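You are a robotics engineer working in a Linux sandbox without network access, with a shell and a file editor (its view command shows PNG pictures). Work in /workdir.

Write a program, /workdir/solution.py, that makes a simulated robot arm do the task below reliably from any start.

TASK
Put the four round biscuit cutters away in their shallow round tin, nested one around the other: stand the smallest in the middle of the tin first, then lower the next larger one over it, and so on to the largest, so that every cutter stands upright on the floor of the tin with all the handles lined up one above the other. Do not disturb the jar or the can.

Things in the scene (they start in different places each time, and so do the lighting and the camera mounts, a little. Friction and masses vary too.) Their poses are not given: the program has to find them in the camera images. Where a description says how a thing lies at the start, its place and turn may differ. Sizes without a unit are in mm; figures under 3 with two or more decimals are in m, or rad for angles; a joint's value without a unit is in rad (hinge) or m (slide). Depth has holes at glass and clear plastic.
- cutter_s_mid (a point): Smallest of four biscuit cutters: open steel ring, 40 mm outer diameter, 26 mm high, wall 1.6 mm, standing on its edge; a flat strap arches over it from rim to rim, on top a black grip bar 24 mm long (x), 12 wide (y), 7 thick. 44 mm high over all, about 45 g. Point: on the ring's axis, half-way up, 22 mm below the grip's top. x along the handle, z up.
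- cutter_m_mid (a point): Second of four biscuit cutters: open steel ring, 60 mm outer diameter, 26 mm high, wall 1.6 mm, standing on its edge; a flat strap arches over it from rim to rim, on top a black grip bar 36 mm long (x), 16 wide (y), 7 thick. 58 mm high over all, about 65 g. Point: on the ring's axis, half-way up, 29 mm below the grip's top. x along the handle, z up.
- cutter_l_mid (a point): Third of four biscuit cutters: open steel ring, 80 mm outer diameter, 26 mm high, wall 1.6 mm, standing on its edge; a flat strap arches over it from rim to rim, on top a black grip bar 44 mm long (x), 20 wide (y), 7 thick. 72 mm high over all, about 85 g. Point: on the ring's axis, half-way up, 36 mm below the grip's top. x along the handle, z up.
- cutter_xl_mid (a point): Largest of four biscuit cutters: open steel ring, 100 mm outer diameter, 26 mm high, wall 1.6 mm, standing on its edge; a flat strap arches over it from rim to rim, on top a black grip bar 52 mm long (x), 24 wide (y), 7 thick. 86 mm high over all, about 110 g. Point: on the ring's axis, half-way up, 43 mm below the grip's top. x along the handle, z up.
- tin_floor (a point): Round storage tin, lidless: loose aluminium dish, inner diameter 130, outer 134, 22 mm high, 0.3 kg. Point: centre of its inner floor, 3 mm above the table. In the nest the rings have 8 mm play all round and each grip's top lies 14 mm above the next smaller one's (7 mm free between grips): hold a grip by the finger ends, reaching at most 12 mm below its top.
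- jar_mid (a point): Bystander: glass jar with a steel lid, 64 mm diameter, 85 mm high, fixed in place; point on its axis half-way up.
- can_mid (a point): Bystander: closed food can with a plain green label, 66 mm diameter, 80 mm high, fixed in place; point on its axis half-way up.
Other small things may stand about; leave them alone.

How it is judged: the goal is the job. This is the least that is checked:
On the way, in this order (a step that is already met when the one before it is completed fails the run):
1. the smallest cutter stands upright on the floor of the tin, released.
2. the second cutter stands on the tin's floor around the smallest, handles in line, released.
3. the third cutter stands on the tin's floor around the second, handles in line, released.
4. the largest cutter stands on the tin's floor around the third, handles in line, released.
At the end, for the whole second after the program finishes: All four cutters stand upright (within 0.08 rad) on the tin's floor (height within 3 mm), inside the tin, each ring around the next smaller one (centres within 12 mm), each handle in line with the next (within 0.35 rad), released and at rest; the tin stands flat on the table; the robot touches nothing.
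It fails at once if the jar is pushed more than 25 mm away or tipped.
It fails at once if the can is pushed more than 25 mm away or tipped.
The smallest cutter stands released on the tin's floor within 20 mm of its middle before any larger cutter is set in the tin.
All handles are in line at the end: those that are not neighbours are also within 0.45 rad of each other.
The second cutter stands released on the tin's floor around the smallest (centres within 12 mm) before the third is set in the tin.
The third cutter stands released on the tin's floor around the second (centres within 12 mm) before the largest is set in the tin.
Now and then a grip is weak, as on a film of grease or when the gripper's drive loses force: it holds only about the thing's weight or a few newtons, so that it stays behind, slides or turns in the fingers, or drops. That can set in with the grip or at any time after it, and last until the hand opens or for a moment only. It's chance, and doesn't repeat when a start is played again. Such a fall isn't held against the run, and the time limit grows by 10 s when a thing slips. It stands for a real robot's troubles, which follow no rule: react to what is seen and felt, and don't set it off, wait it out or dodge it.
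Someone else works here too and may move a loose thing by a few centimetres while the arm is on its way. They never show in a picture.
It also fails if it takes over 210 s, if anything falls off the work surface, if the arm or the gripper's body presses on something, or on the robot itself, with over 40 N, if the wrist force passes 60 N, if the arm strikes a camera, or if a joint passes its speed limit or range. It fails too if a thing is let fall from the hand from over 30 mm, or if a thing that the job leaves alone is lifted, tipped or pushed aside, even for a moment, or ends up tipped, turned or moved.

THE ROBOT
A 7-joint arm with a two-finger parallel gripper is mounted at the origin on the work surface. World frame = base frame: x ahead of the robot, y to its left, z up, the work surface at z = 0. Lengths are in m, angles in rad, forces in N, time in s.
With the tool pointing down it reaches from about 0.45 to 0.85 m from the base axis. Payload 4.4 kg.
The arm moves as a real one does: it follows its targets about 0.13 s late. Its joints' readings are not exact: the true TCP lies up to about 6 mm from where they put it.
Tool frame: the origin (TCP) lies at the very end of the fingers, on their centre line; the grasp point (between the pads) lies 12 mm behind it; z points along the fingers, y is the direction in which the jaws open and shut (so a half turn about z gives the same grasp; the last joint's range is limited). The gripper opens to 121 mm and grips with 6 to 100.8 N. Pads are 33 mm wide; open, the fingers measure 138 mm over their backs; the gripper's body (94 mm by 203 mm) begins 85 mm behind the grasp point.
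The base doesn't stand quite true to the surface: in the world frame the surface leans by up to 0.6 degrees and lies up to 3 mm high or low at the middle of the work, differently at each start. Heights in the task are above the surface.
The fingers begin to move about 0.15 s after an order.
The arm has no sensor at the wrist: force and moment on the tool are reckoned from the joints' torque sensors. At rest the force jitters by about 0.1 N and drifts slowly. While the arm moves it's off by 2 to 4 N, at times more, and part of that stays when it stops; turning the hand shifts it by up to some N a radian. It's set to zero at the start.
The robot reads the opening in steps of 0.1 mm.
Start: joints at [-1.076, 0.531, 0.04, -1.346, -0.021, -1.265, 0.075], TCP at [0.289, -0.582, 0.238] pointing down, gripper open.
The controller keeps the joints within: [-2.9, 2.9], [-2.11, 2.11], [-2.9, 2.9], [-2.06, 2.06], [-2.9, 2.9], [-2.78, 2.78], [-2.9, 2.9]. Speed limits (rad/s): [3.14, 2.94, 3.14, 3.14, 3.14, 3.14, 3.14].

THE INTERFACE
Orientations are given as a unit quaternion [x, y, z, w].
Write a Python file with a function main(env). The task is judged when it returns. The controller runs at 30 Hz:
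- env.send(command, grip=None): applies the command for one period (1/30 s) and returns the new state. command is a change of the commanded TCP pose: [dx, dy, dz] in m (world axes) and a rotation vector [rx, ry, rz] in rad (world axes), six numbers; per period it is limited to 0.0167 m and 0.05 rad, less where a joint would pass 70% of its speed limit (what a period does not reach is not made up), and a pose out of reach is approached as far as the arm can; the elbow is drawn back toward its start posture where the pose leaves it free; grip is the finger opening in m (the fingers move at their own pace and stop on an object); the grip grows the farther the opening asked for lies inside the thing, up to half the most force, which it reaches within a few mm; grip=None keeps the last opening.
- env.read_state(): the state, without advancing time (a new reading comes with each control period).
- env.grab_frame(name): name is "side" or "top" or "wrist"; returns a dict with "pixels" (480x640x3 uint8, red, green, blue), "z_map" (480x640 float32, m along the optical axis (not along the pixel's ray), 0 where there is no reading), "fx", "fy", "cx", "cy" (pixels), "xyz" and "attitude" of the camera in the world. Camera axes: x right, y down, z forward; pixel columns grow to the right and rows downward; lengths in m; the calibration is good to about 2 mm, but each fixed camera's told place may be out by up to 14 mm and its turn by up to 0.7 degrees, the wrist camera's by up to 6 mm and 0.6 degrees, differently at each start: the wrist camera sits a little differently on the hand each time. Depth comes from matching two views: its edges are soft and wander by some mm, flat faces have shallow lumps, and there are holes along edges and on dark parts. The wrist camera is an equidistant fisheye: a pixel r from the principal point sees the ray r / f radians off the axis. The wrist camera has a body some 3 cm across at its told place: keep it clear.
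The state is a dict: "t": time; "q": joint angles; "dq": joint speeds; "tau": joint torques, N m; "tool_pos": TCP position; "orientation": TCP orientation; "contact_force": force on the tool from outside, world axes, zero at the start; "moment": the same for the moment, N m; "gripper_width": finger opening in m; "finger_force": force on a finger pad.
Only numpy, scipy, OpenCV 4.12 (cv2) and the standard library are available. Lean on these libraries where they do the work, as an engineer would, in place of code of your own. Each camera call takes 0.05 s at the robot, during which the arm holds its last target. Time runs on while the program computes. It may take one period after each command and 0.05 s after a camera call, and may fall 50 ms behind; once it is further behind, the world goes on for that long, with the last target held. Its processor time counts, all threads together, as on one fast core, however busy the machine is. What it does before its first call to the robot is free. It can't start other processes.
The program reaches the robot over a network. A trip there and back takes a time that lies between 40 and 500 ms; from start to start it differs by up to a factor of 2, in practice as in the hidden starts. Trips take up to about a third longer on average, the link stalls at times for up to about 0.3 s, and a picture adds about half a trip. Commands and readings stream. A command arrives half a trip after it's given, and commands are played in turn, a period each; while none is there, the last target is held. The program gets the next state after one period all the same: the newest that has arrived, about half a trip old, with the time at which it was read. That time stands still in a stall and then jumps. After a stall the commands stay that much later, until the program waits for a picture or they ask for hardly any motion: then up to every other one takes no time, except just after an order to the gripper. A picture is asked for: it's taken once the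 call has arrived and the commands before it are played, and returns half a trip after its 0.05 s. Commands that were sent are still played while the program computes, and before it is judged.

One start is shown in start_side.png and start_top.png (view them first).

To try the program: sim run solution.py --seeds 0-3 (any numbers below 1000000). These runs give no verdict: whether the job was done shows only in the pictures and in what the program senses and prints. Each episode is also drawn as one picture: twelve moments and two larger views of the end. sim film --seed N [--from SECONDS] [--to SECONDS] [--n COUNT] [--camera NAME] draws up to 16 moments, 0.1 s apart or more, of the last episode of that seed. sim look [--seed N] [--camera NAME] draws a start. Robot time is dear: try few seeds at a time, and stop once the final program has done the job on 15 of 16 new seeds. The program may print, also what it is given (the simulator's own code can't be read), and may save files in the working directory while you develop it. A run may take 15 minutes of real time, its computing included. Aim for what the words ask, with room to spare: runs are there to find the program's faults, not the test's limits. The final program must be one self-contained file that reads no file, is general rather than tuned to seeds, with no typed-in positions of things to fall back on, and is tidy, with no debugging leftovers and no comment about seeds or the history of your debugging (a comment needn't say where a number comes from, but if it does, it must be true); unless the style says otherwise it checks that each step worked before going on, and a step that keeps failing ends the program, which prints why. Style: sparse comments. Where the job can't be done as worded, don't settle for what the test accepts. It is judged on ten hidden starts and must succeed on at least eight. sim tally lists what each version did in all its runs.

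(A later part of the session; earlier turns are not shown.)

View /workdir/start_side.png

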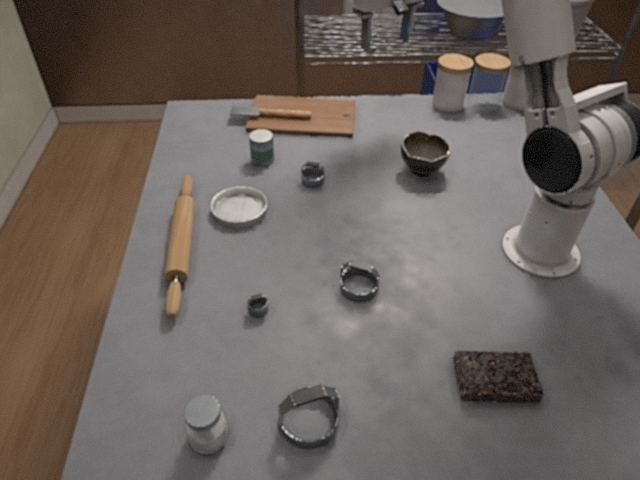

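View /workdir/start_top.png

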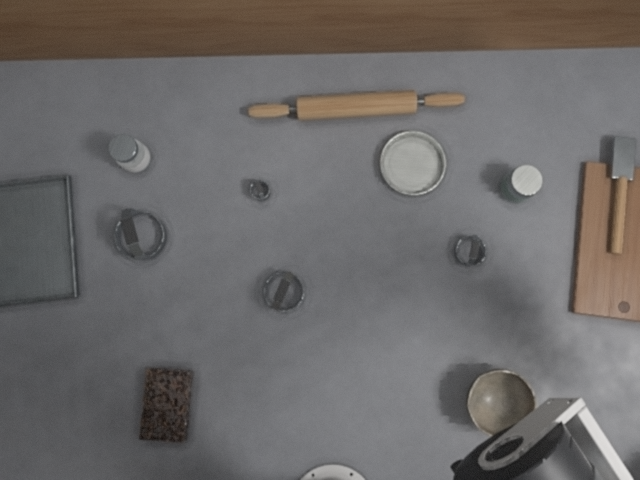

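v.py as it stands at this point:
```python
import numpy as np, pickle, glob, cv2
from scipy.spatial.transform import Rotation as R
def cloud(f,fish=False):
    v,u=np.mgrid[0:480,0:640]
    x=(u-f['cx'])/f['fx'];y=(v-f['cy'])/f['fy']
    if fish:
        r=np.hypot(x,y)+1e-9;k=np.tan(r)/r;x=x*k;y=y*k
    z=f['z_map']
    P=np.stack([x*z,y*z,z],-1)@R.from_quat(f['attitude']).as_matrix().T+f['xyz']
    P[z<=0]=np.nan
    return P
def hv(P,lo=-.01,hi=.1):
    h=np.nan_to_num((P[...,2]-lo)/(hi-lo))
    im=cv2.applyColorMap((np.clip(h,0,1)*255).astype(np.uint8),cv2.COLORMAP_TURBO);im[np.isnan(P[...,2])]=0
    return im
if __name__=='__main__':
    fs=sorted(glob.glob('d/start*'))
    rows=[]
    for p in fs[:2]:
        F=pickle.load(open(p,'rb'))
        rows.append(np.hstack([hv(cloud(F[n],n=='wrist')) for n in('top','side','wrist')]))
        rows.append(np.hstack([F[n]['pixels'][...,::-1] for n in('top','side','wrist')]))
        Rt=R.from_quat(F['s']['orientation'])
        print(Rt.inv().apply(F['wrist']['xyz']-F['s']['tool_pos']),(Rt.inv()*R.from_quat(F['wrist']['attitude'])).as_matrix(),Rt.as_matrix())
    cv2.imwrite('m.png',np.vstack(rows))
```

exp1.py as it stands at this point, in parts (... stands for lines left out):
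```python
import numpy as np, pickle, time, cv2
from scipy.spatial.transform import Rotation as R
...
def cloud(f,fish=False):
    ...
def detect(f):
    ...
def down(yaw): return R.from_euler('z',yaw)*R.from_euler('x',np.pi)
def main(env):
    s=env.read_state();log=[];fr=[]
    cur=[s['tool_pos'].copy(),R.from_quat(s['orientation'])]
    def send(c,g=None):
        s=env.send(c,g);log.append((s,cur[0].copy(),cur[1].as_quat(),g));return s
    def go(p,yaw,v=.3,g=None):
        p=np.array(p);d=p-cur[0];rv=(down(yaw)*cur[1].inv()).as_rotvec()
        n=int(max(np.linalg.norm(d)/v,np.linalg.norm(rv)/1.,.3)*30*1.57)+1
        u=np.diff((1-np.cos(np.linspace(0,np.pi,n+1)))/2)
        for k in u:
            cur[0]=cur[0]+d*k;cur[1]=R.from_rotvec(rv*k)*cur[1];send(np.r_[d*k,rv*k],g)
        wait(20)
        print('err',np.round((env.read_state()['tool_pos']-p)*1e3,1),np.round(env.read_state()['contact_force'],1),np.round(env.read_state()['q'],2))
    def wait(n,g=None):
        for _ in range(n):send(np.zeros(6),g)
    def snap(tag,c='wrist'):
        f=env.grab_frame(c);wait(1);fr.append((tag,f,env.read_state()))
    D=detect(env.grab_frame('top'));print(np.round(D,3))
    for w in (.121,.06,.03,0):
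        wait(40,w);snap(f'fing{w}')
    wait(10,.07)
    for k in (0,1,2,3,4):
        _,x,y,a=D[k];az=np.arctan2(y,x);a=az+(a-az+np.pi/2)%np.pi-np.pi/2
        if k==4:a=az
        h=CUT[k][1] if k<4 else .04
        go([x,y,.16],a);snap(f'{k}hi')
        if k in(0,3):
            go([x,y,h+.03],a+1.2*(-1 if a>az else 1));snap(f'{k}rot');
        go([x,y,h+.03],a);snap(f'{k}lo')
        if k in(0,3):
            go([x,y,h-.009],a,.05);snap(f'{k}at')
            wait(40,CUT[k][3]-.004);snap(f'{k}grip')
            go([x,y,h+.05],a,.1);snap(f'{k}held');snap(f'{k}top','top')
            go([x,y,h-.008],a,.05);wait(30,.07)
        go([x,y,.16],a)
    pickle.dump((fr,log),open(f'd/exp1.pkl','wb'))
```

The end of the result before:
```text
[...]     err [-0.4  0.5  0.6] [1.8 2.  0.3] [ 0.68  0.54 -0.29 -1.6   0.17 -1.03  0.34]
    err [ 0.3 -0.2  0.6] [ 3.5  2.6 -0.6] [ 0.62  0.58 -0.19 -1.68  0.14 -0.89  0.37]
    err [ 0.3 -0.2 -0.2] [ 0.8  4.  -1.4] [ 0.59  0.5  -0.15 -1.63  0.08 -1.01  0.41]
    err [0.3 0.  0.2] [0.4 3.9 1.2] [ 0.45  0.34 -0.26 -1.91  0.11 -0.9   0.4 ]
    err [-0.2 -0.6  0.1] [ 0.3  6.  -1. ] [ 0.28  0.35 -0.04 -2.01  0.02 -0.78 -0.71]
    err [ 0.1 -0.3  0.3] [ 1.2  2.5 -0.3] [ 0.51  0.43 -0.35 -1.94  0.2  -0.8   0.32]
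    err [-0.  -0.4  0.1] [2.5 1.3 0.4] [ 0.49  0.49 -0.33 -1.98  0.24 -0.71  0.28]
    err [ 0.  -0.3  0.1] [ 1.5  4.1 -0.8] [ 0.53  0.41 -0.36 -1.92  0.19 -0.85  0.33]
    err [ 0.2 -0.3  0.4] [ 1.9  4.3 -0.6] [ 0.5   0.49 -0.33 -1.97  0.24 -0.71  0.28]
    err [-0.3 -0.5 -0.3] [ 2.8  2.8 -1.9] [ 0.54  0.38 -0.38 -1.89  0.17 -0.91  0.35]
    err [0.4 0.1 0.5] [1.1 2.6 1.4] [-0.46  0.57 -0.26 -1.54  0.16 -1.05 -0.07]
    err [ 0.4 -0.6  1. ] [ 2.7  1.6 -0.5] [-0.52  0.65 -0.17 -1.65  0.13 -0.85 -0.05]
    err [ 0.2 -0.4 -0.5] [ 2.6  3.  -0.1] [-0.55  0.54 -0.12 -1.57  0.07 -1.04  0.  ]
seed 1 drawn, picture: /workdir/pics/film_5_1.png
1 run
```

```bash
cd /workdir; cat > t2.py <<'E'
from v import *
fr,log=pickle.load(open('d/exp1.pkl','rb'))
D={t:(f,s) for t,f,s in fr};print(list(D))
def tile(tags,name):
    rows=[]
    for t in tags:
        f,s=D[t]
        a=f['pixels'][60:330,170:480,::-1];b=hv(cloud(f,True),-.005,.1 )[60:330,170:480]
        rows.append(cv2.resize(np.vstack([a,b]),None,fx=1.55,fy=1.55,interpolation=cv2.INTER_CUBIC))
    cv2.imwrite(name,np.vstack([np.hstack(rows[:4]),np.hstack(rows[4:])]))
tile(['0hi','0rot','0lo','0at','0grip','0held','1lo','2lo'],'m.png')
tile(['3hi','3rot','3lo','3at','3grip','3held','fing0.03','fing0'],'m2.png')
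for s,p,q,g in log[::3]:
    if np.linalg.norm(s['contact_force'])>10 or (g is not None and g<.03):print(round(s['t'],2),np.round(s['tool_pos'],4),np.round(p,4),np.round(s['contact_force'],1),round(s['gripper_width'],4),round(s['finger_force'],1),g)
E
python3 t2.py
```

View /workdir/m.png

View /workdir/m2.png

```text
['fing0.121', 'fing0.06', 'fing0.03', 'fing0', '0hi', '0rot', '0lo', '0at', '0grip', '0held', '0top', '1hi', '1lo', '2hi', '2lo', '3hi', '3rot', '3lo', '3at', '3grip', '3held', '3top', '4hi', '4lo']
5.58 [ 0.289  -0.5819  0.2382] [ 0.289  -0.5819  0.2382] [-0.4  0.3  0.1] 0.03 0.0 0
5.68 [ 0.2889 -0.5819  0.2382] [ 0.289  -0.5819  0.2382] [-0.3  0.3  0. ] 0.03 0.0 0
5.78 [ 0.289  -0.5819  0.2382] [ 0.289  -0.5819  0.2382] [-0.3  0.2  0. ] 0.03 0.0 0
5.88 [ 0.289  -0.5819  0.2382] [ 0.289  -0.5819  0.2382] [-0.4  0.3  0. ] 0.03 0.0 0
5.98 [ 0.289  -0.5819  0.2382] [ 0.289  -0.5819  0.2382] [-0.4  0.3  0.1] 0.021 0.0 0
6.08 [ 0.289  -0.5819  0.2382] [ 0.289  -0.5819  0.2382] [-0.3  0.2  0.1] 0.0057 0.0 0
6.18 [ 0.2889 -0.5819  0.2382] [ 0.289  -0.5819  0.2382] [-0.4  0.3  0.1] 0.0007 0.0 0
6.28 [ 0.2889 -0.5819  0.2382] [ 0.289  -0.5819  0.2382] [-0.5  0.3 -0. ] 0.0004 0.0 0
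6.38 [ 0.2889 -0.5819  0.2382] [ 0.289  -0.5819  0.2382] [-0.5  0.3  0.1] 0.0004 0.0 0
6.48 [ 0.289  -0.5819  0.2382] [ 0.289  -0.5819  0.2382] [-0.4  0.3  0.1] 0.0004 0.0 0
6.58 [ 0.289  -0.5819  0.2382] [ 0.289  -0.5819  0.2382] [-0.4  0.3  0.1] 0.0004 0.0 0
6.68 [ 0.289  -0.5819  0.2382] [ 0.289  -0.5819  0.2382] [-0.4  0.3  0. ] 0.0004 0.0 0
6.78 [ 0.2889 -0.5819  0.2382] [ 0.289  -0.5819  0.2382] [-0.4  0.3  0.1] 0.0004 0.0 0
6.88 [ 0.289  -0.5819  0.2382] [ 0.289  -0.5819  0.2382] [-0.4  0.4  0.1] 0.0004 0.0 0
20.27 [ 0.4056 -0.1398  0.0353] [ 0.4055 -0.1395  0.035 ] [ 0.8  4.2 -0.3] 0.07 0.0 0.008
20.37 [ 0.4056 -0.1398  0.0353] [ 0.4055 -0.1395  0.035 ] [ 0.8  4.2 -0.3] 0.07 0.0 0.008
20.47 [ 0.4056 -0.1398  0.0353] [ 0.4055 -0.1395  0.035 ] [ 0.8  4.2 -0.3] 0.07 0.0 0.008
20.57 [ 0.4056 -0.1398  0.0353] [ 0.4055 -0.1395  0.035 ] [ 0.9  4.2 -0.3] 0.0654 0.0 0.008
20.67 [ 0.4056 -0.1398  0.0353] [ 0.4055 -0.1395  0.035 ] [ 0.9  4.2 -0.4] 0.0508 0.0 0.008
20.77 [ 0.4057 -0.1398  0.0353] [ 0.4055 -0.1395  0.035 ] [1.  3.9 0. ] 0.0345 0.0 0.008
20.87 [ 0.4057 -0.1398  0.0353] [ 0.4055 -0.1395  0.035 ] [ 1.   3.9 -0.3] 0.018 0.0 0.008
20.97 [ 0.4056 -0.1398  0.0353] [ 0.4055 -0.1395  0.035 ] [ 0.7  4.  -0.2] 0.0112 50.2 0.008
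21.07 [ 0.4056 -0.1398  0.0353] [ 0.4055 -0.1395  0.035 ] [ 0.6  4.1 -0.2] 0.0112 50.2 0.008
21.17 [ 0.4056 -0.1398  0.0353] [ 0.4055 -0.1395  0.035 ] [ 0.7  4.  -0.2] 0.0112 50.2 0.008
21.27 [ 0.4057 -0.1398  0.0353] [ 0.4055 -0.1395  0.035 ] [ 0.8  3.9 -0.3] 0.0112 50.2 0.008
21.37 [ 0.4056 -0.1398  0.0353] [ 0.4055 -0.1395  0.035 ] [ 0.7  4.  -0.3] 0.0112 50.2 0.008
21.47 [ 0.4057 -0.1398  0.0353] [ 0.4055 -0.1395  0.035 ] [ 0.6  4.  -0.3] 0.0112 50.2 0.008
49.18 [0.4535 0.0761 0.0845] [0.4535 0.0765 0.0771] [ 0.8  2.8 15. ] 0.07 6.7 None
49.28 [0.4539 0.0756 0.0831] [0.4535 0.0765 0.077 ] [-4.   3.6 40. ] 0.07 24.3 None
50.33 [0.4535 0.0762 0.0771] [0.4535 0.0765 0.077 ] [2.2 1.4 0.4] 0.07 0.0 0.02
50.42 [0.4535 0.0762 0.0772] [0.4535 0.0765 0.077 ] [2.3 1.4 0.7] 0.07 0.0 0.02
50.52 [0.4536 0.0762 0.0772] [0.4535 0.0765 0.077 ] [2.2 1.4 0.9] 0.07 0.0 0.02
50.62 [0.4536 0.0762 0.0772] [0.4535 0.0765 0.077 ] [2.1 0.9 1. ] 0.0689 0.1 0.02
50.73 [0.4536 0.0762 0.0772] [0.4535 0.0765 0.077 ] [2.1 0.9 1. ] 0.056 0.1 0.02
50.83 [0.4536 0.0762 0.0772] [0.4535 0.0765 0.077 ] [2.4 1.  0.9] 0.04 0.1 0.02
50.92 [0.4536 0.0762 0.0772] [0.4535 0.0765 0.077 ] [2.4 1.1 1.3] 0.0245 0.7 0.02
51.02 [0.4536 0.0762 0.0772] [0.4535 0.0765 0.077 ] [2.4 1.4 1.2] 0.0236 50.2 0.02
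51.12 [0.4536 0.0762 0.0772] [0.4535 0.0765 0.077 ] [2.5 1.3 1.1] 0.0236 50.2 0.02
51.23 [0.4536 0.0762 0.0772] [0.4535 0.0765 0.077 ] [2.4 1.3 1.2] 0.0236 50.2 0.02
51.33 [0.4536 0.0762 0.0772] [0.4535 0.0765 0.077 ] [2.4 1.4 1.1] 0.0236 50.2 0.02
51.42 [0.4536 0.0762 0.0772] [0.4535 0.0765 0.077 ] [2.3 1.4 1.2] 0.0236 50.2 0.02
51.52 [0.4536 0.0762 0.0772] [0.4535 0.0765 0.077 ] [2.4 1.4 1.1] 0.0236 50.2 0.02
```

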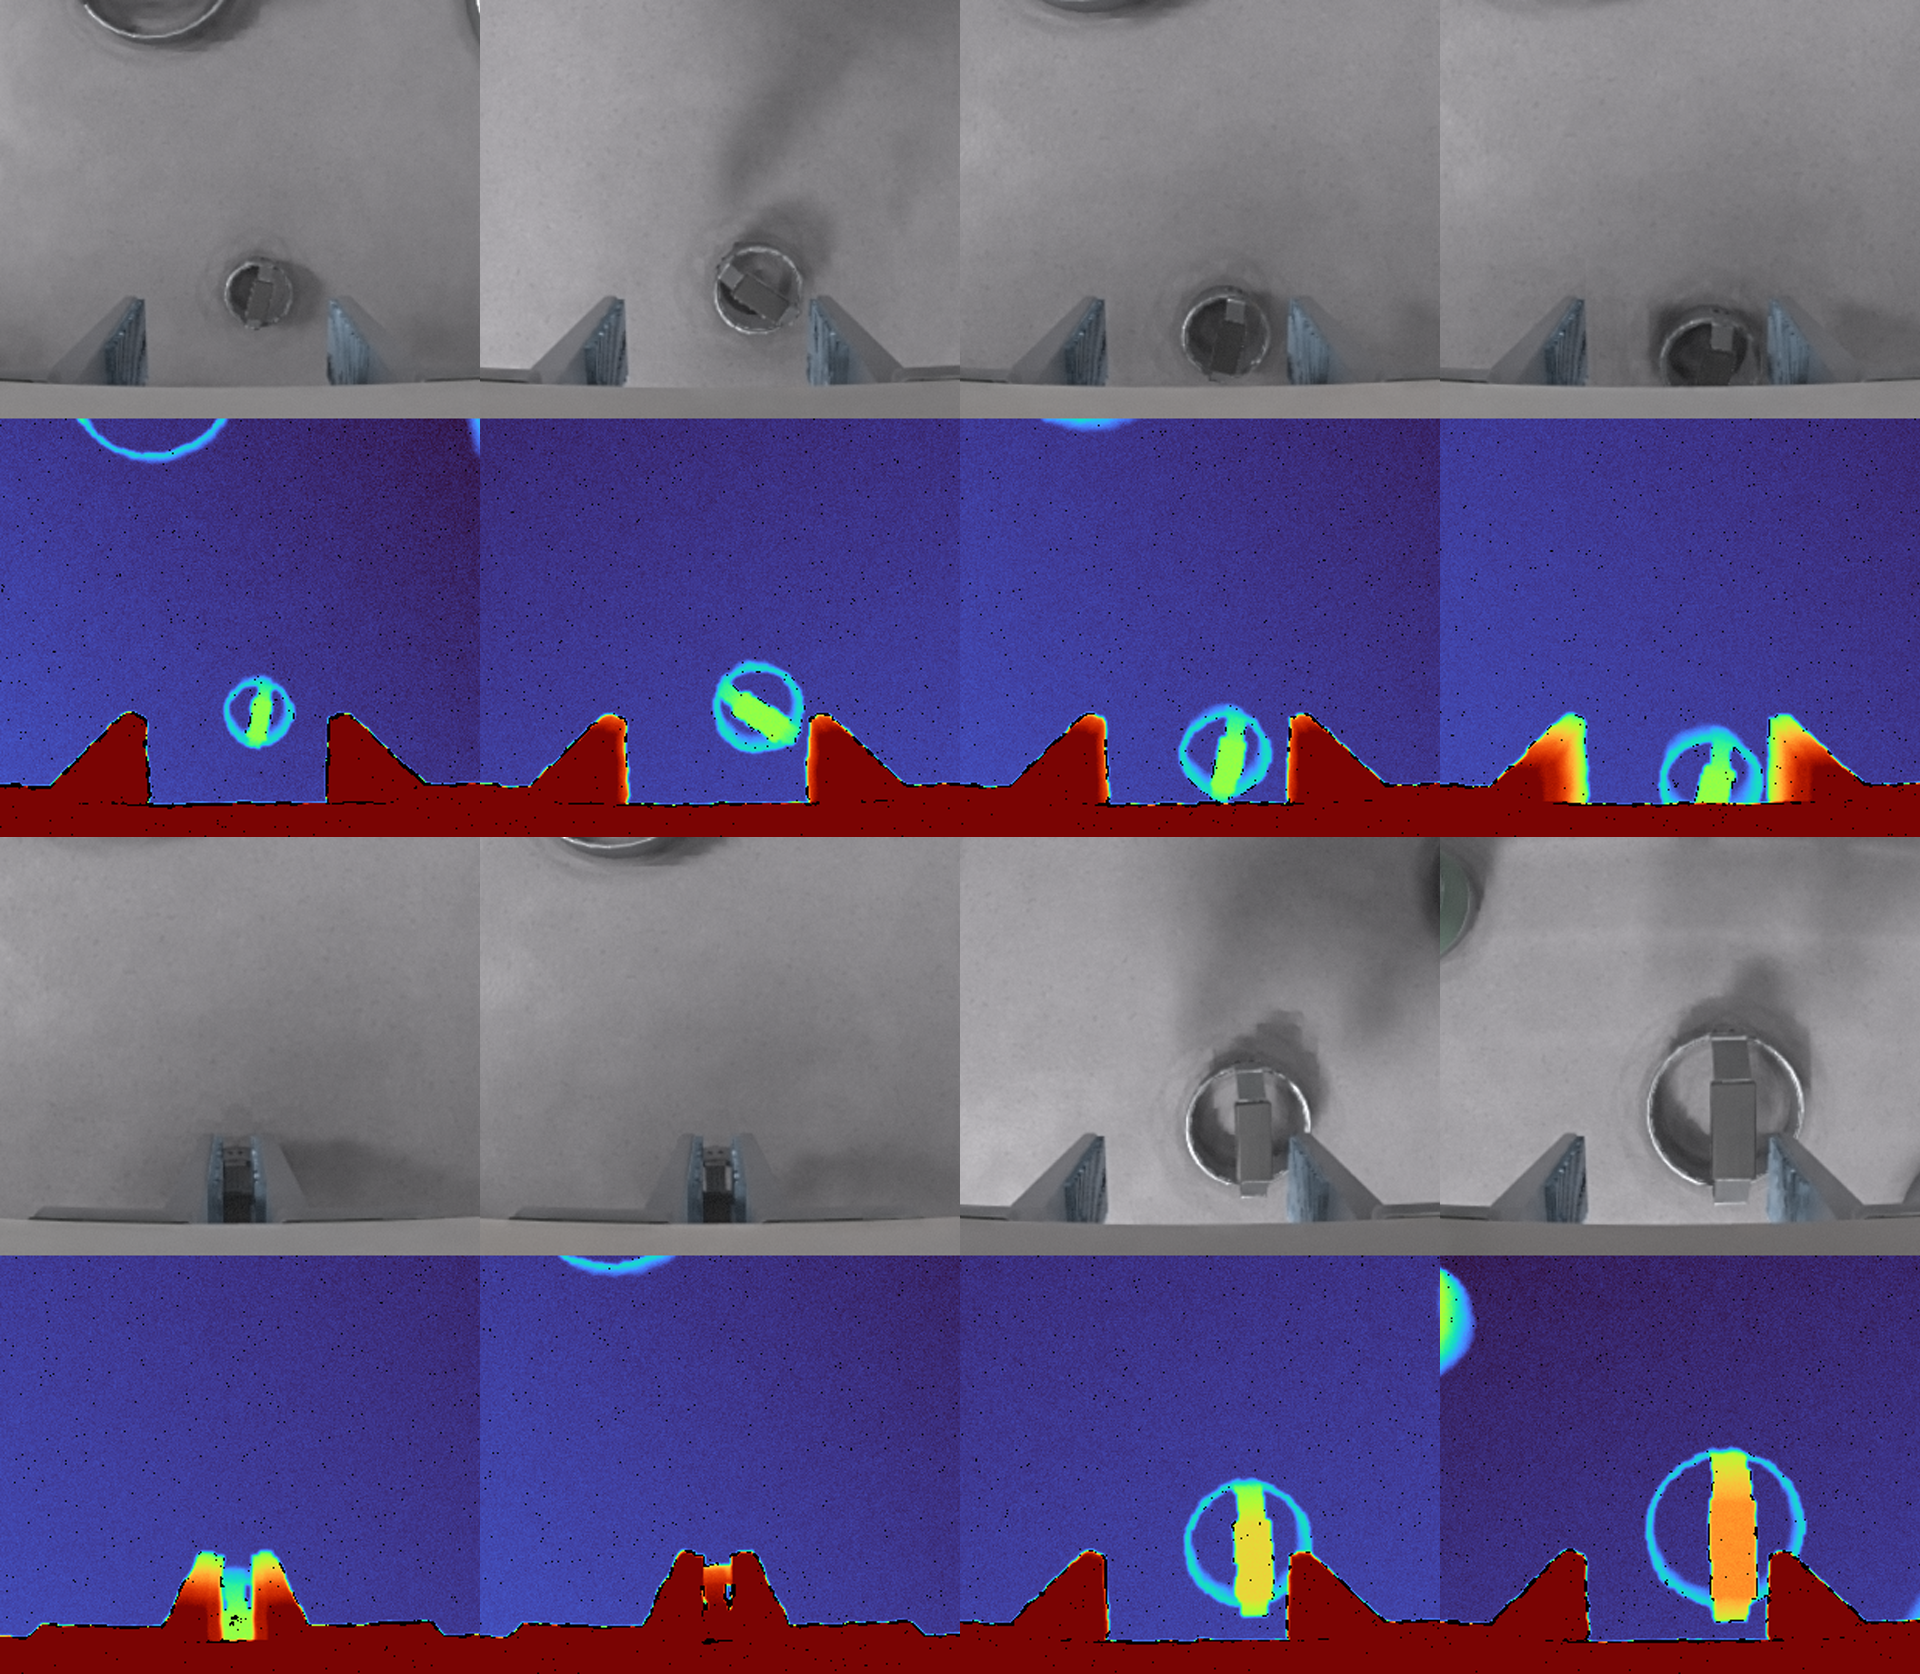

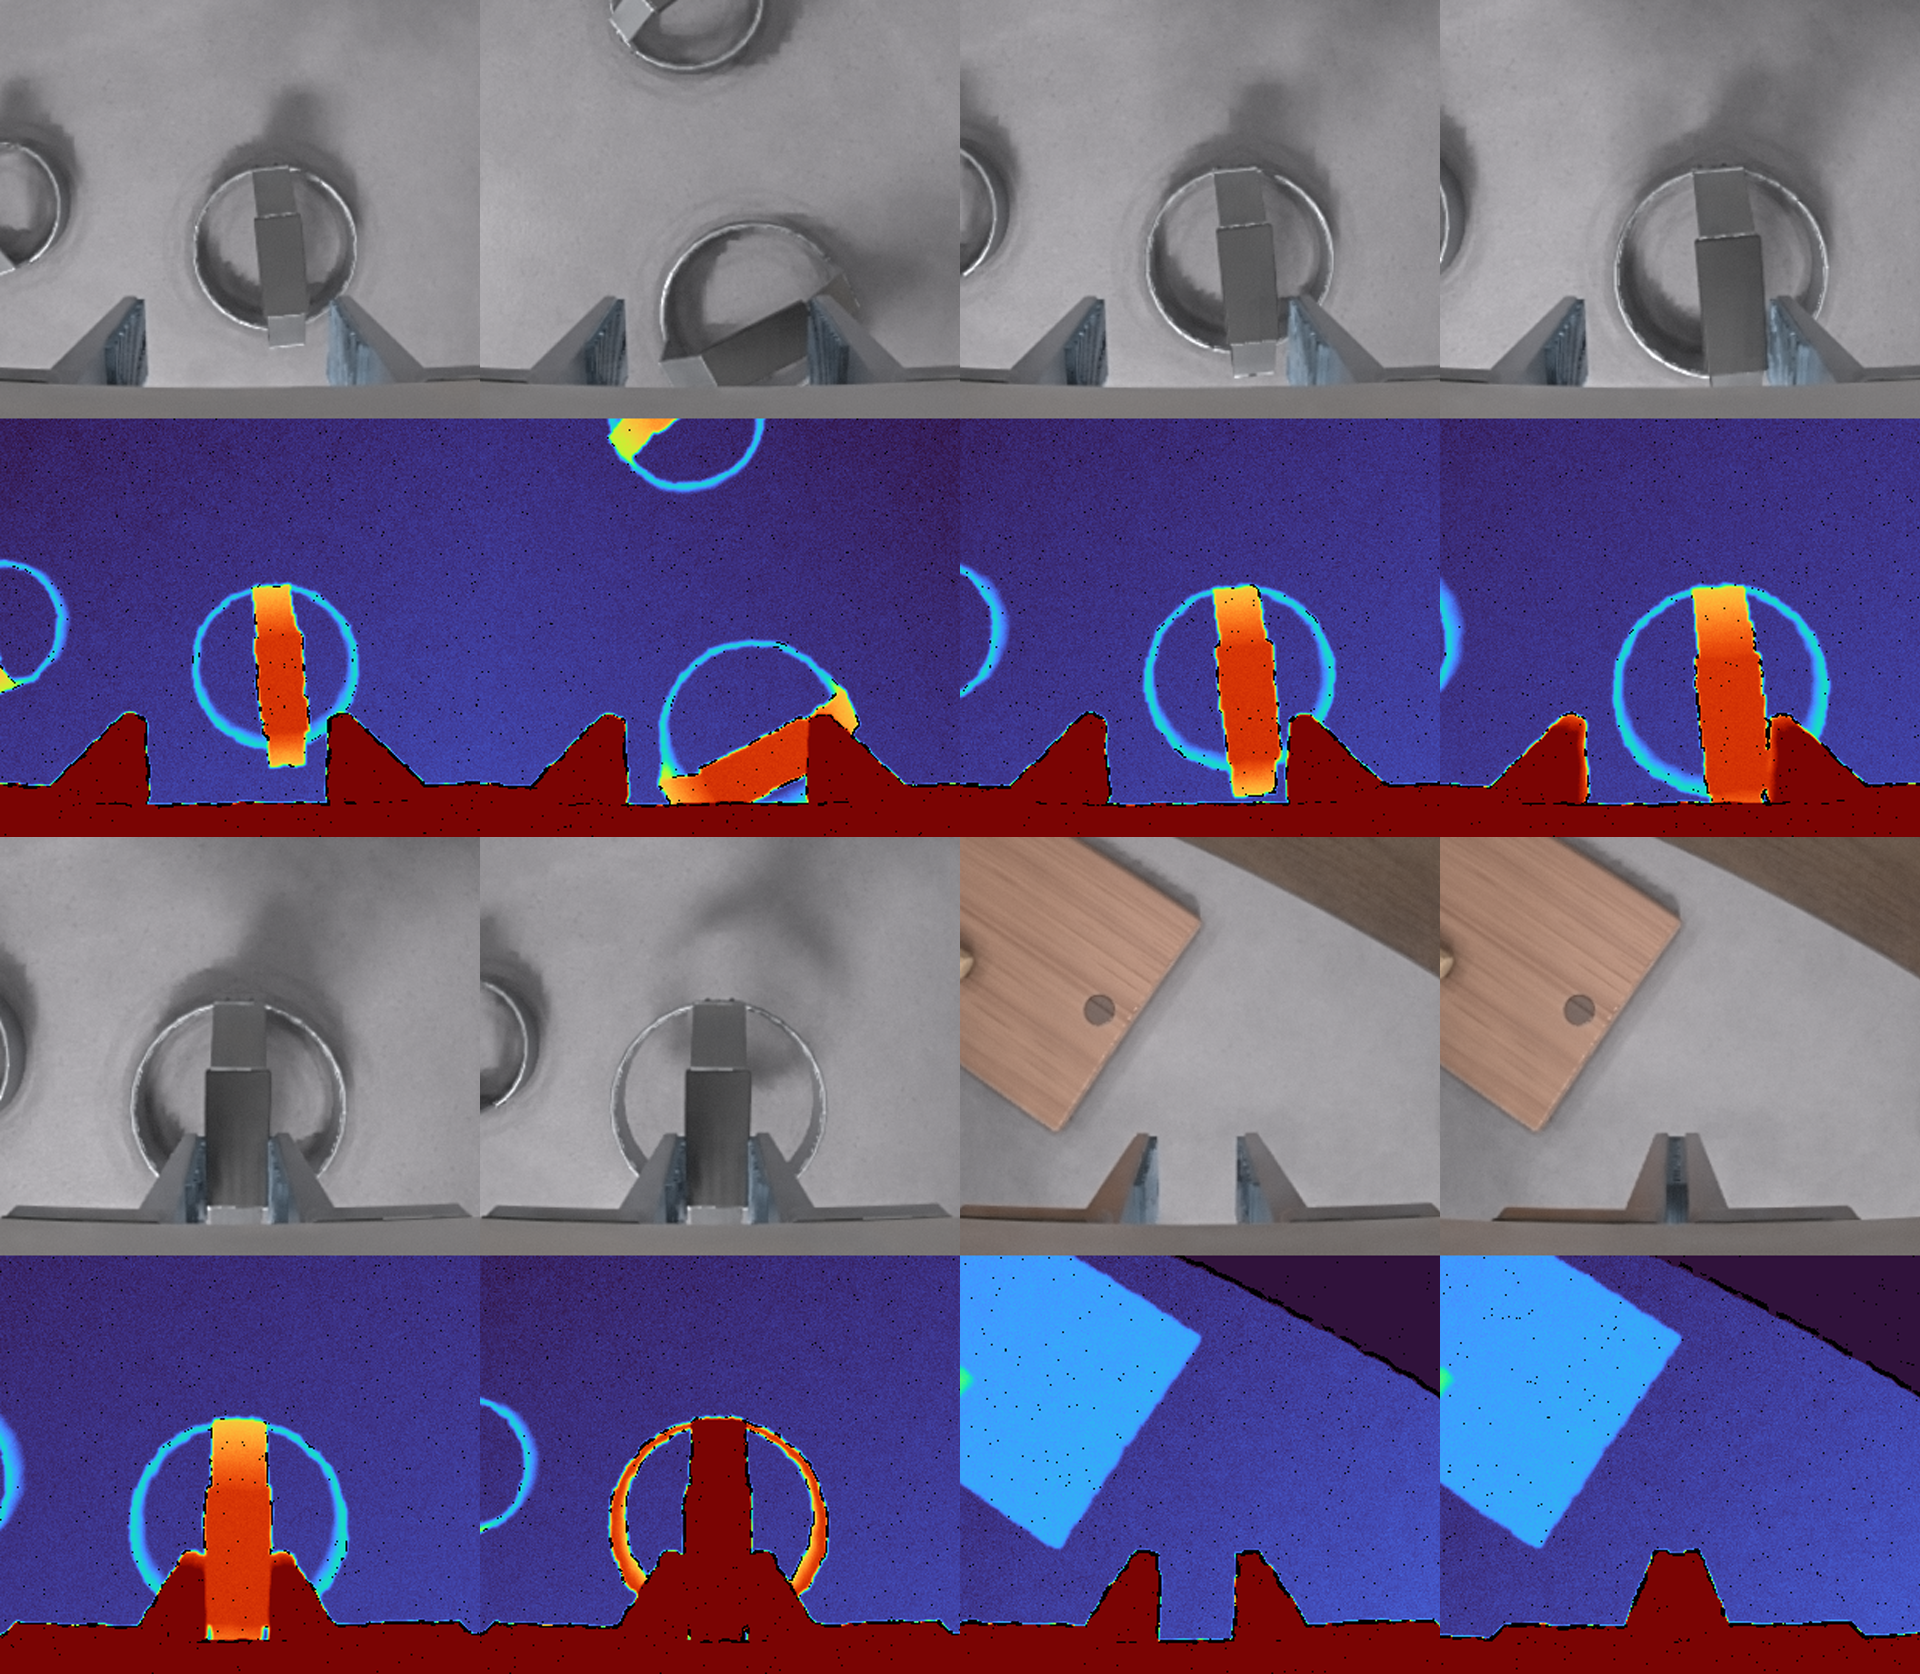

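```bash
cd /workdir; cat > t3.py <<'E'
from v import *
fr,log=pickle.load(open('d/exp1.pkl','rb'))
D={t:(f,s) for t,f,s in fr}
def plot(a,b,c,rng,sc=4):
    W=int((rng[1]-rng[0])*sc);H=int((rng[3]-rng[2])*sc);im=np.full((H,W,3),255,np.uint8)
    for g in range(-200,200,10):
        cv2.line(im,(int((g-rng[0])*sc),0),(int((g-rng[0])*sc),H),(220,220,220) if g else (0,0,0));cv2.line(im,(0,int((rng[3]-g)*sc)),(W,int((rng[3]-g)*sc)),(220,220,220) if g else (0,0,0))
    col=cv2.applyColorMap(((c-c.min())/np.ptp(c)*255).astype(np.uint8),cv2.COLORMAP_TURBO)[:,0]
    for x,y,k in zip(a,b,col):cv2.circle(im,(int((x-rng[0])*sc),int((rng[3]-y)*sc)),1,k.tolist(),-1)
    return im
if __name__=='__main__':
  rows=[]
  for t,r,hh in(('0lo',20,44),('1lo',30,58),('2lo',40,72),('3lo',50,86)):
    f,s=D[t];P=cloud(f,True).reshape(-1,3);P=P[np.isfinite(P[:,2])]*1e3
    c=s['tool_pos'][:2]*1e3
    Q=P[(np.linalg.norm(P[:,:2]-c,axis=1)<100)&(abs(P[:,2])<8)];A=np.c_[Q[:,:2],np.ones(len(Q))];pl=np.linalg.lstsq(A,Q[:,2],rcond=None)[0]
    P[:,2]-=P[:,:2]@pl[:2]+pl[2]
    P=P[(np.linalg.norm(P[:,:2]-c,axis=1)<r+35)&(P[:,2]>3)&(P[:,2]<hh+5)]
    G=P[P[:,2]>hh-2];m=G[:,:2].mean(0);V=np.linalg.svd(G[:,:2]-m,full_matrices=False)[2];print(t,pl,np.median(G[:,2]),m-c)
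    U=(P[:,:2]-m)@V.T
    rows.append(np.vstack([plot(U[:,0],P[:,2],abs(U[:,1]),(-60,60,0,95)),plot(U[:,0],U[:,1],P[:,2],(-60,60,-60,60)),plot(U[:,1],P[:,2],abs(U[:,0]),(-60,60,0,95))]))
  cv2.imwrite('m.png',np.hstack(rows))
  rows=[]
  for t in('fing0.06','fing0.03','fing0'):
    f,s=D[t];P=cloud(f,True).reshape(-1,3);P=P[np.isfinite(P[:,2])]
    P=R.from_quat(s['orientation']).inv().apply(P-s['tool_pos'])*1e3
    P=P[(P[:,2]>-70)&(P[:,2]<20)&(abs(P[:,1])<60)]
    rows.append(np.vstack([plot(P[:,0],-P[:,2],abs(P[:,1]),(-50,50,-15,70),6),plot(P[:,1],-P[:,2],P[:,0],(-50,50,-15,70),6),plot(P[:,1],P[:,0],P[:,2],(-50,50,-30,40),6)]))
  cv2.imwrite('m2.png',np.hstack(rows))
E
python3 t3.py
```

View /workdir/m.png

View /workdir/m2.png

```text
0lo [-0.01769993 -0.00742881  7.40507865] 43.7995005351713 [-6.93566939e-04 -2.04321335e+01]
1lo [-1.33082411e-02 -6.73172747e-03  8.59336046e+00] 57.888290134190775 [  7.10651247 -19.78258316]
2lo [-1.59365796e-02 -5.77224235e-03  9.49135328e+00] 71.79229681390402 [  6.19406427 -20.81215196]
3lo [-1.68209605e-02 -3.69040570e-03  8.67241451e+00] 85.82156485125863 [  5.77212221 -21.11649982]
```

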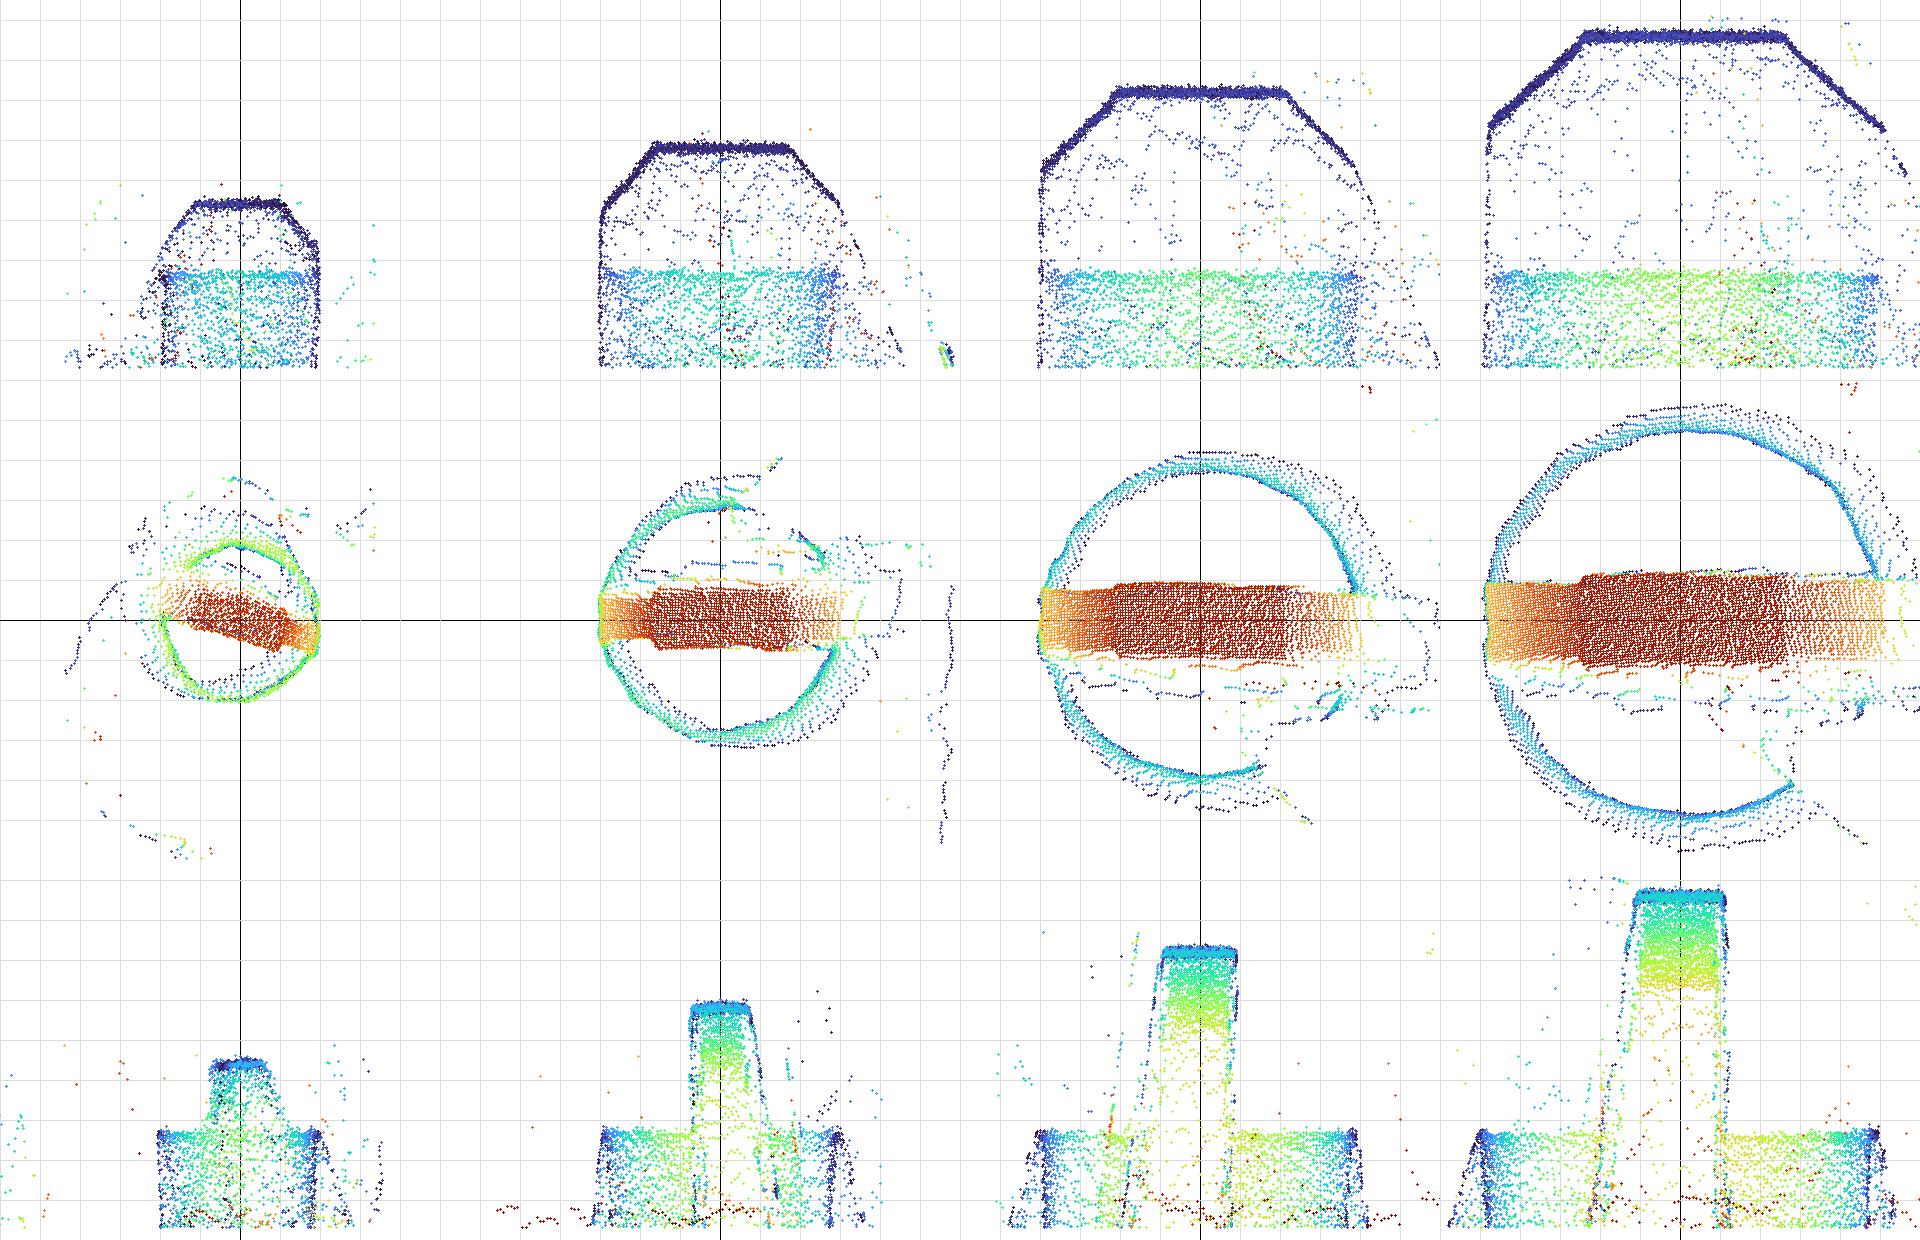

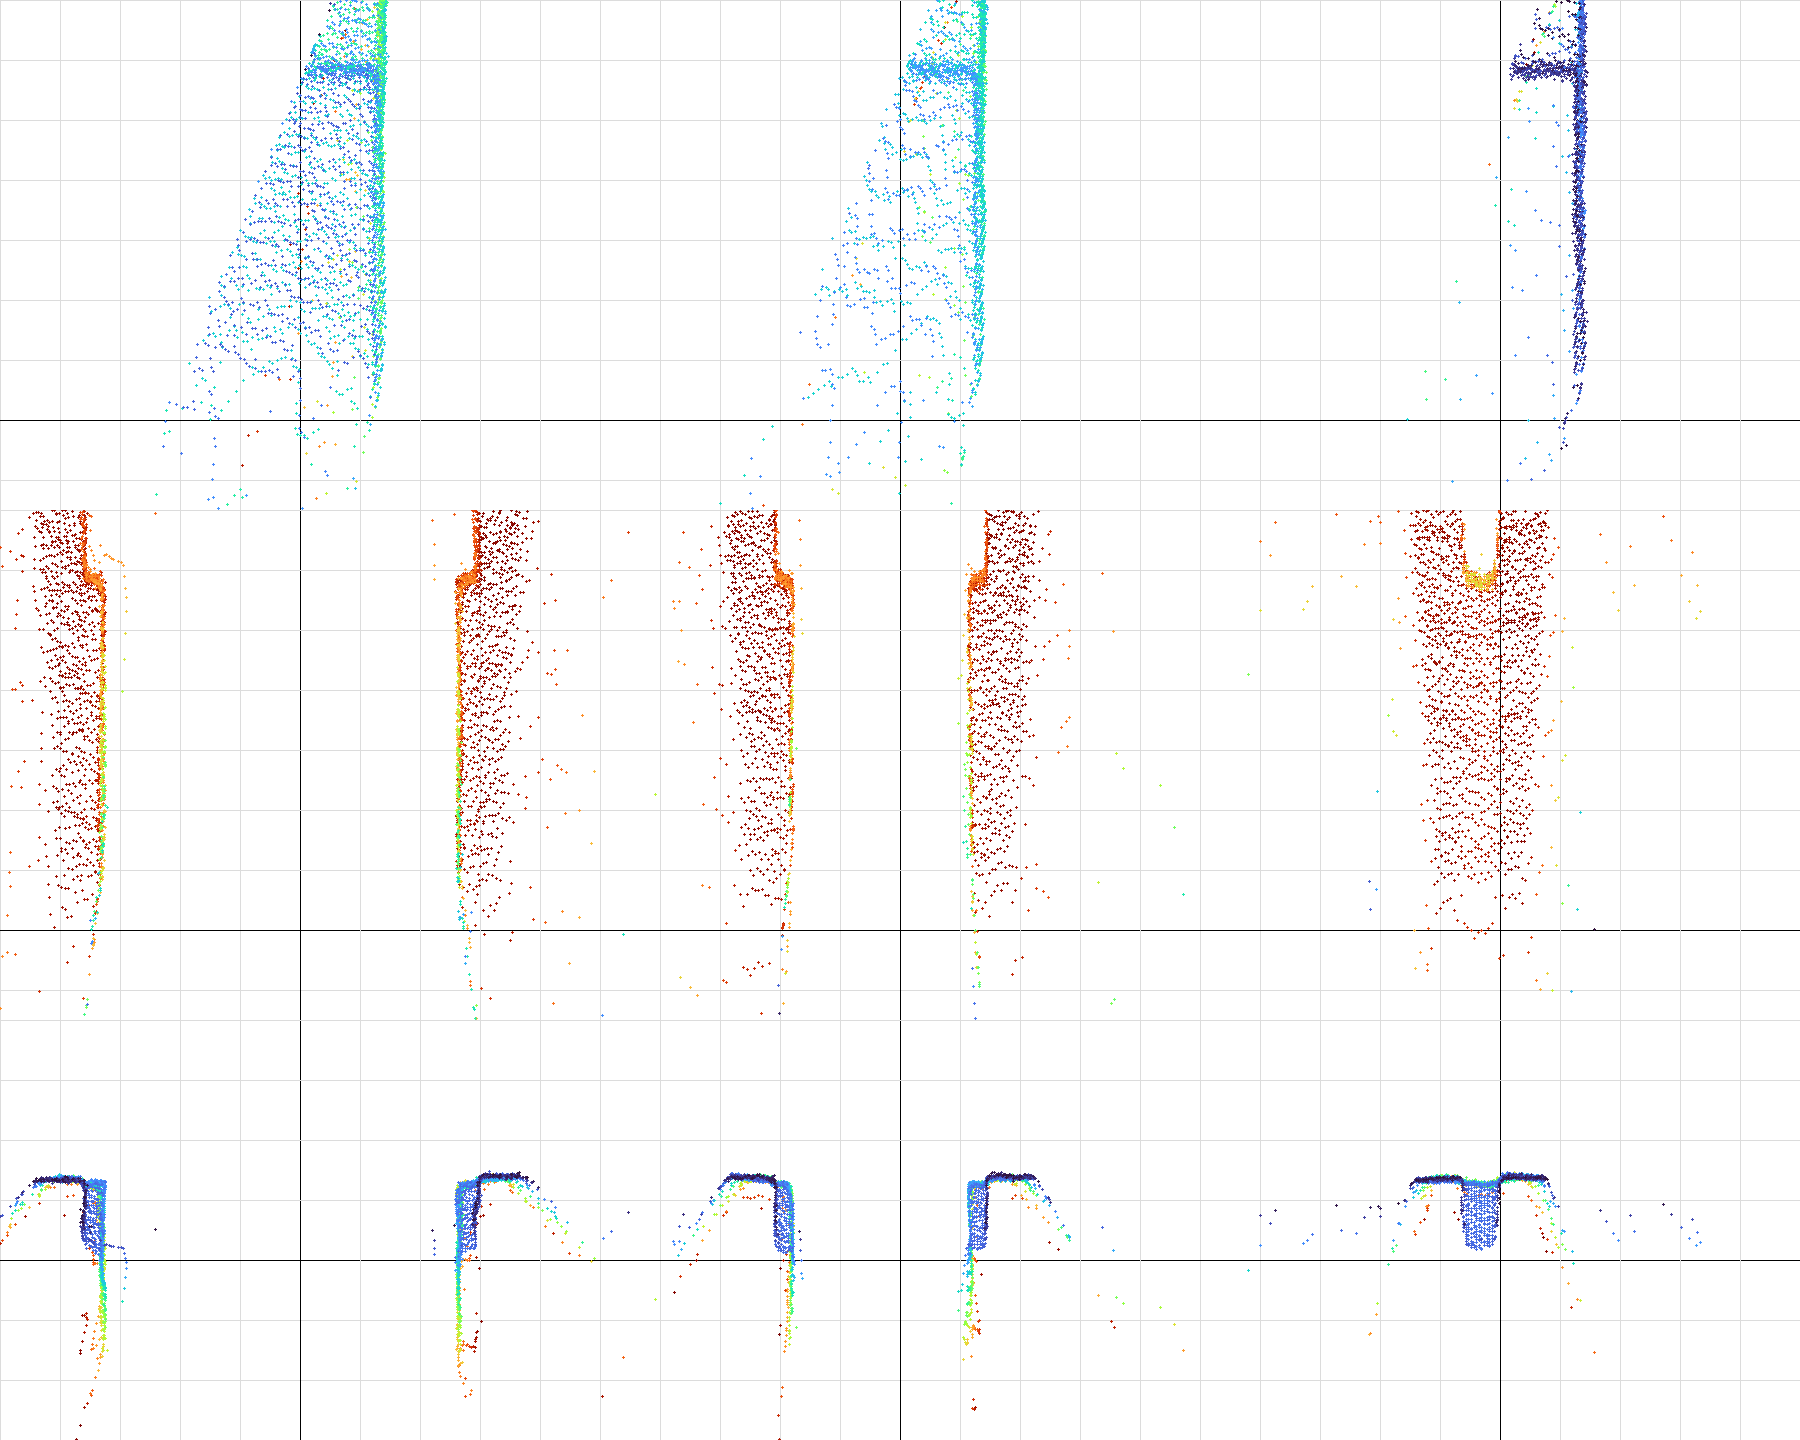

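```bash
cd /workdir; python3 - <<'E'
s=open('exp1.py').read()
s=s[:s.index("    for w in (.121")]
s+='''    go([.55,-.33,.2],-.5)
    for w in (.07,.07,0,0):
        wait(25,w);snap(f'fing{w}')
    P=cloud(env.grab_frame('top'))
    O=P[P[:,2]>.018][::5,:2]
    C=np.array([[r*np.cos(a),r*np.sin(a)] for r in(.5,.55,.6) for a in np.arange(-.3,.8,.05)])
    c=C[np.argmax([np.linalg.norm(O-q,axis=1).min() for q in C])];a=np.arctan2(c[1],c[0])
    go([*c,.2],a);go([*c,.03],a,.15);snap('low');go([*c,.012],a,.05)
    f0=env.read_state()['contact_force'][2]
    for i in range(250):
        cur[0]=cur[0]+[0,0,-.0001];s=send([0,0,-.0001,0,0,0])
        if s['contact_force'][2]-f0>5:break
    wait(20);go([*c,.03],a,.05)
    pickle.dump((fr,log),open(f'd/exp2_{time.time_ns()}.pkl','wb'))
'''
open('exp2.py','w').write(s)
E
sim run exp2.py --seeds 2-3 | grep -v '\['
cat > t4.py <<'E'
from v import *
def cal(f,s):
    P=cloud(f,True).reshape(-1,3);P=P[np.isfinite(P[:,2])]
    P=R.from_quat(s['orientation']).inv().apply(P-s['tool_pos'])*1e3;w=s['gripper_width']*1e3
    P=P[(P[:,2]>-75)&(P[:,2]<-12)&(abs(P[:,1])<w/2+25)&(abs(P[:,0])<30)]
    Q=P[P[:,2]>-48];xf=np.percentile(Q[:,0],85);xf=np.median(Q[abs(Q[:,0]-xf)<1.5,0])
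    if w>20:
        S=Q[(Q[:,0]<xf-4)&(Q[:,0]>xf-20)];l=np.median(S[S[:,1]<0,1]);r=np.median(S[S[:,1]>0,1])
    else: l=r=np.median(Q[abs(Q[:,0]-xf)<1,1])
    y=(l+r)/2;a=abs(P[:,1]-y)-w/2
    L=P[(a<2.2)&(a>(.6 if w>20 else -1))&(P[:,0]<xf-2)&(P[:,0]>xf-10)&(P[:,2]<-48)]
    return np.round([xf,y,r-l-w,np.median(L[:,2]),len(L)],2)
for p in ['d/exp1.pkl']+sorted(glob.glob('d/exp2*')):
    fr,log=pickle.load(open(p,'rb'));print(p)
    for t,f,s in fr:
        if t.startswith('fing') or t.endswith('hi'):print(t,cal(f,s))
        if t=='low':
            P=cloud(f,True).reshape(-1,3);P=P[np.isfinite(P[:,2])];c=s['tool_pos'][:2]
            Q=P[(np.linalg.norm(P[:,:2]-c,axis=1)<.05)&(abs(P[:,2])<.012)];pl=np.linalg.lstsq(np.c_[Q[:,:2]-c,np.ones(len(Q))],Q[:,2],rcond=None)[0];print('table',pl*1e3)
    if 'exp2' in p:
        F=[s['contact_force'][2] for s,*_ in log];i=np.argmax(F)
        for s,c,q,g in log[i-40:i+6:2]:print(round(s['t'],2),round(s['tool_pos'][2]*1e3,2),round(c[2]*1e3,2),np.round(s['contact_force'],1))
E
python3 t4.py
```

```text
seed 2: ran (23.71 s, 0.37 s of it while the program computed)
  printed:
seed 3: ran (23.57 s, 0.28 s of it while the program computed)
  peaks (forces smoothed over 0.04 s; joint_speed as a share of its limit): {'wrist_N': 12.14, 'joint_speed': 0.13}
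  printed:
seed 2 drawn, picture: /workdir/pics/film_7_2.png
seed 3 drawn, picture: /workdir/pics/film_7_3.png
2 run
d/exp1.pkl
fing0.121 [ 13.08  -3.31  -0.39 -58.53 145.  ]
fing0.06 [ 13.24  -3.27  -0.58 -58.63 141.  ]
fing0.03 [ 1.338e+01 -3.150e+00 -1.000e-01 -5.840e+01  1.270e+02]
fing0 [ 13.41  -3.51  -0.44 -58.19 193.  ]
0hi [ 13.29  -3.26  -0.53 -58.47 126.  ]
1hi [ 13.34  -2.93  -0.47 -58.55 155.  ]
2hi [ 13.2   -3.49  -0.44 -58.6  156.  ]
3hi [ 13.36  -3.26  -0.39 -58.53 147.  ]
4hi [ 13.25  -3.42  -0.47 -58.53 151.  ]
d/exp2_1799217736923447132.pkl
fing0.07 [ 11.52   2.04  -0.28 -56.97 178.  ]
fing0.07 [ 11.31   1.98  -0.23 -57.15 212.  ]
fing0 [ 11.51   1.35  -0.44 -56.47 195.  ]
fing0 [ 11.58   1.98  -0.44 -56.45 190.  ]
table [-9.43966713 -2.02275513 -3.37113732]
19.34 -0.77 -2.1 [0.2 1.9 0.5]
19.42 -1.01 -2.3 [0.2 1.7 0.3]
19.48 -1.19 -2.5 [0.5 2.  0.1]
19.55 -1.42 -2.7 [0.1 1.9 0.1]
19.61 -1.59 -2.9 [-0.2  2.   0.4]
19.68 -1.82 -3.1 [-0.3  1.8  0.2]
19.75 -2.02 -3.3 [0.  1.7 0.6]
19.82 -2.07 -3.4 [-0.3  2.3  5.4]
19.88 -2.08 -3.4 [-1.   2.4  7.1]
19.95 -2.09 -3.4 [-1.2  2.8  9.8]
20.02 -2.1 -3.4 [-1.8  3.1 12. ]
20.08 -2.11 -3.4 [-2.   3.1 13.2]
20.14 -2.11 -3.4 [-2.1  3.1 13.2]
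20.22 -2.1 -3.4 [-2.2  3.1 13.3]
20.28 -2.11 -3.4 [-2.1  3.1 13.2]
20.35 -2.11 -3.4 [-2.   3.1 13.3]
20.42 -2.1 -3.4 [-2.   3.1 13.4]
20.48 -2.11 -3.32 [-1.8  3.1 13.5]
20.54 -2.1 -2.68 [-1.7  3.  13.5]
20.61 -2.1 -1.43 [-1.7  3.1 13.6]
20.68 -2.11 0.39 [-1.6  3.1 13.6]
20.74 -2.1 2.71 [-1.5  3.  13.2]
20.81 -2.1 5.43 [-1.1  2.9 12.4]
d/exp2_1799217738025694080.pkl
fing0.07 [ 15.72   0.75  -0.41 -60.51 160.  ]
fing0.07 [ 15.71   0.75  -0.4  -60.52 168.  ]
fing0 [ 16.18   1.26  -0.44 -60.26 196.  ]
fing0 [ 16.06   0.65  -0.44 -60.36 166.  ]
table [-2.98851766  3.35091365  0.08983589]
19.18 -1.54 -3.1 [-0.  -0.7 -1.1]
19.24 -1.74 -3.3 [-0.4 -0.6 -0.6]
19.31 -1.93 -3.5 [-0.3 -0.8 -0.5]
19.38 -2.14 -3.7 [-0.5 -0.9 -0.3]
19.44 -2.35 -3.9 [-0.4 -0.9 -0.2]
19.51 -2.54 -4.1 [-0.3 -1.1 -0.7]
19.57 -2.73 -4.3 [-0.3 -1.2 -0.6]
19.64 -2.93 -4.5 [-0.6 -1.3  1. ]
19.71 -2.97 -4.6 [-1.1 -0.7  4.6]
19.77 -2.98 -4.6 [-1.7 -0.6  6.7]
19.84 -3.0 -4.6 [-2.2 -0.1  9.2]
19.91 -3.01 -4.6 [-2.5  0.1 10.9]
19.98 -3.01 -4.6 [-2.5  0.2 11.1]
20.04 -3.01 -4.6 [-2.6  0.1 11.2]
20.11 -3.01 -4.6 [-2.6  0.2 11.2]
20.18 -3.01 -4.6 [-2.5  0.2 11.2]
20.24 -3.01 -4.6 [-2.6  0.2 11.3]
20.31 -3.01 -4.6 [-2.6  0.1 11.4]
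20.38 -3.01 -4.52 [-2.5  0.2 11.4]
20.44 -3.01 -3.9 [-2.4  0.2 11.4]
20.51 -3.01 -2.68 [-2.4  0.2 11.5]
20.57 -3.01 -0.9 [-2.2  0.1 11.2]
20.64 -3.01 1.37 [-1.8  0.1 10.5]
```

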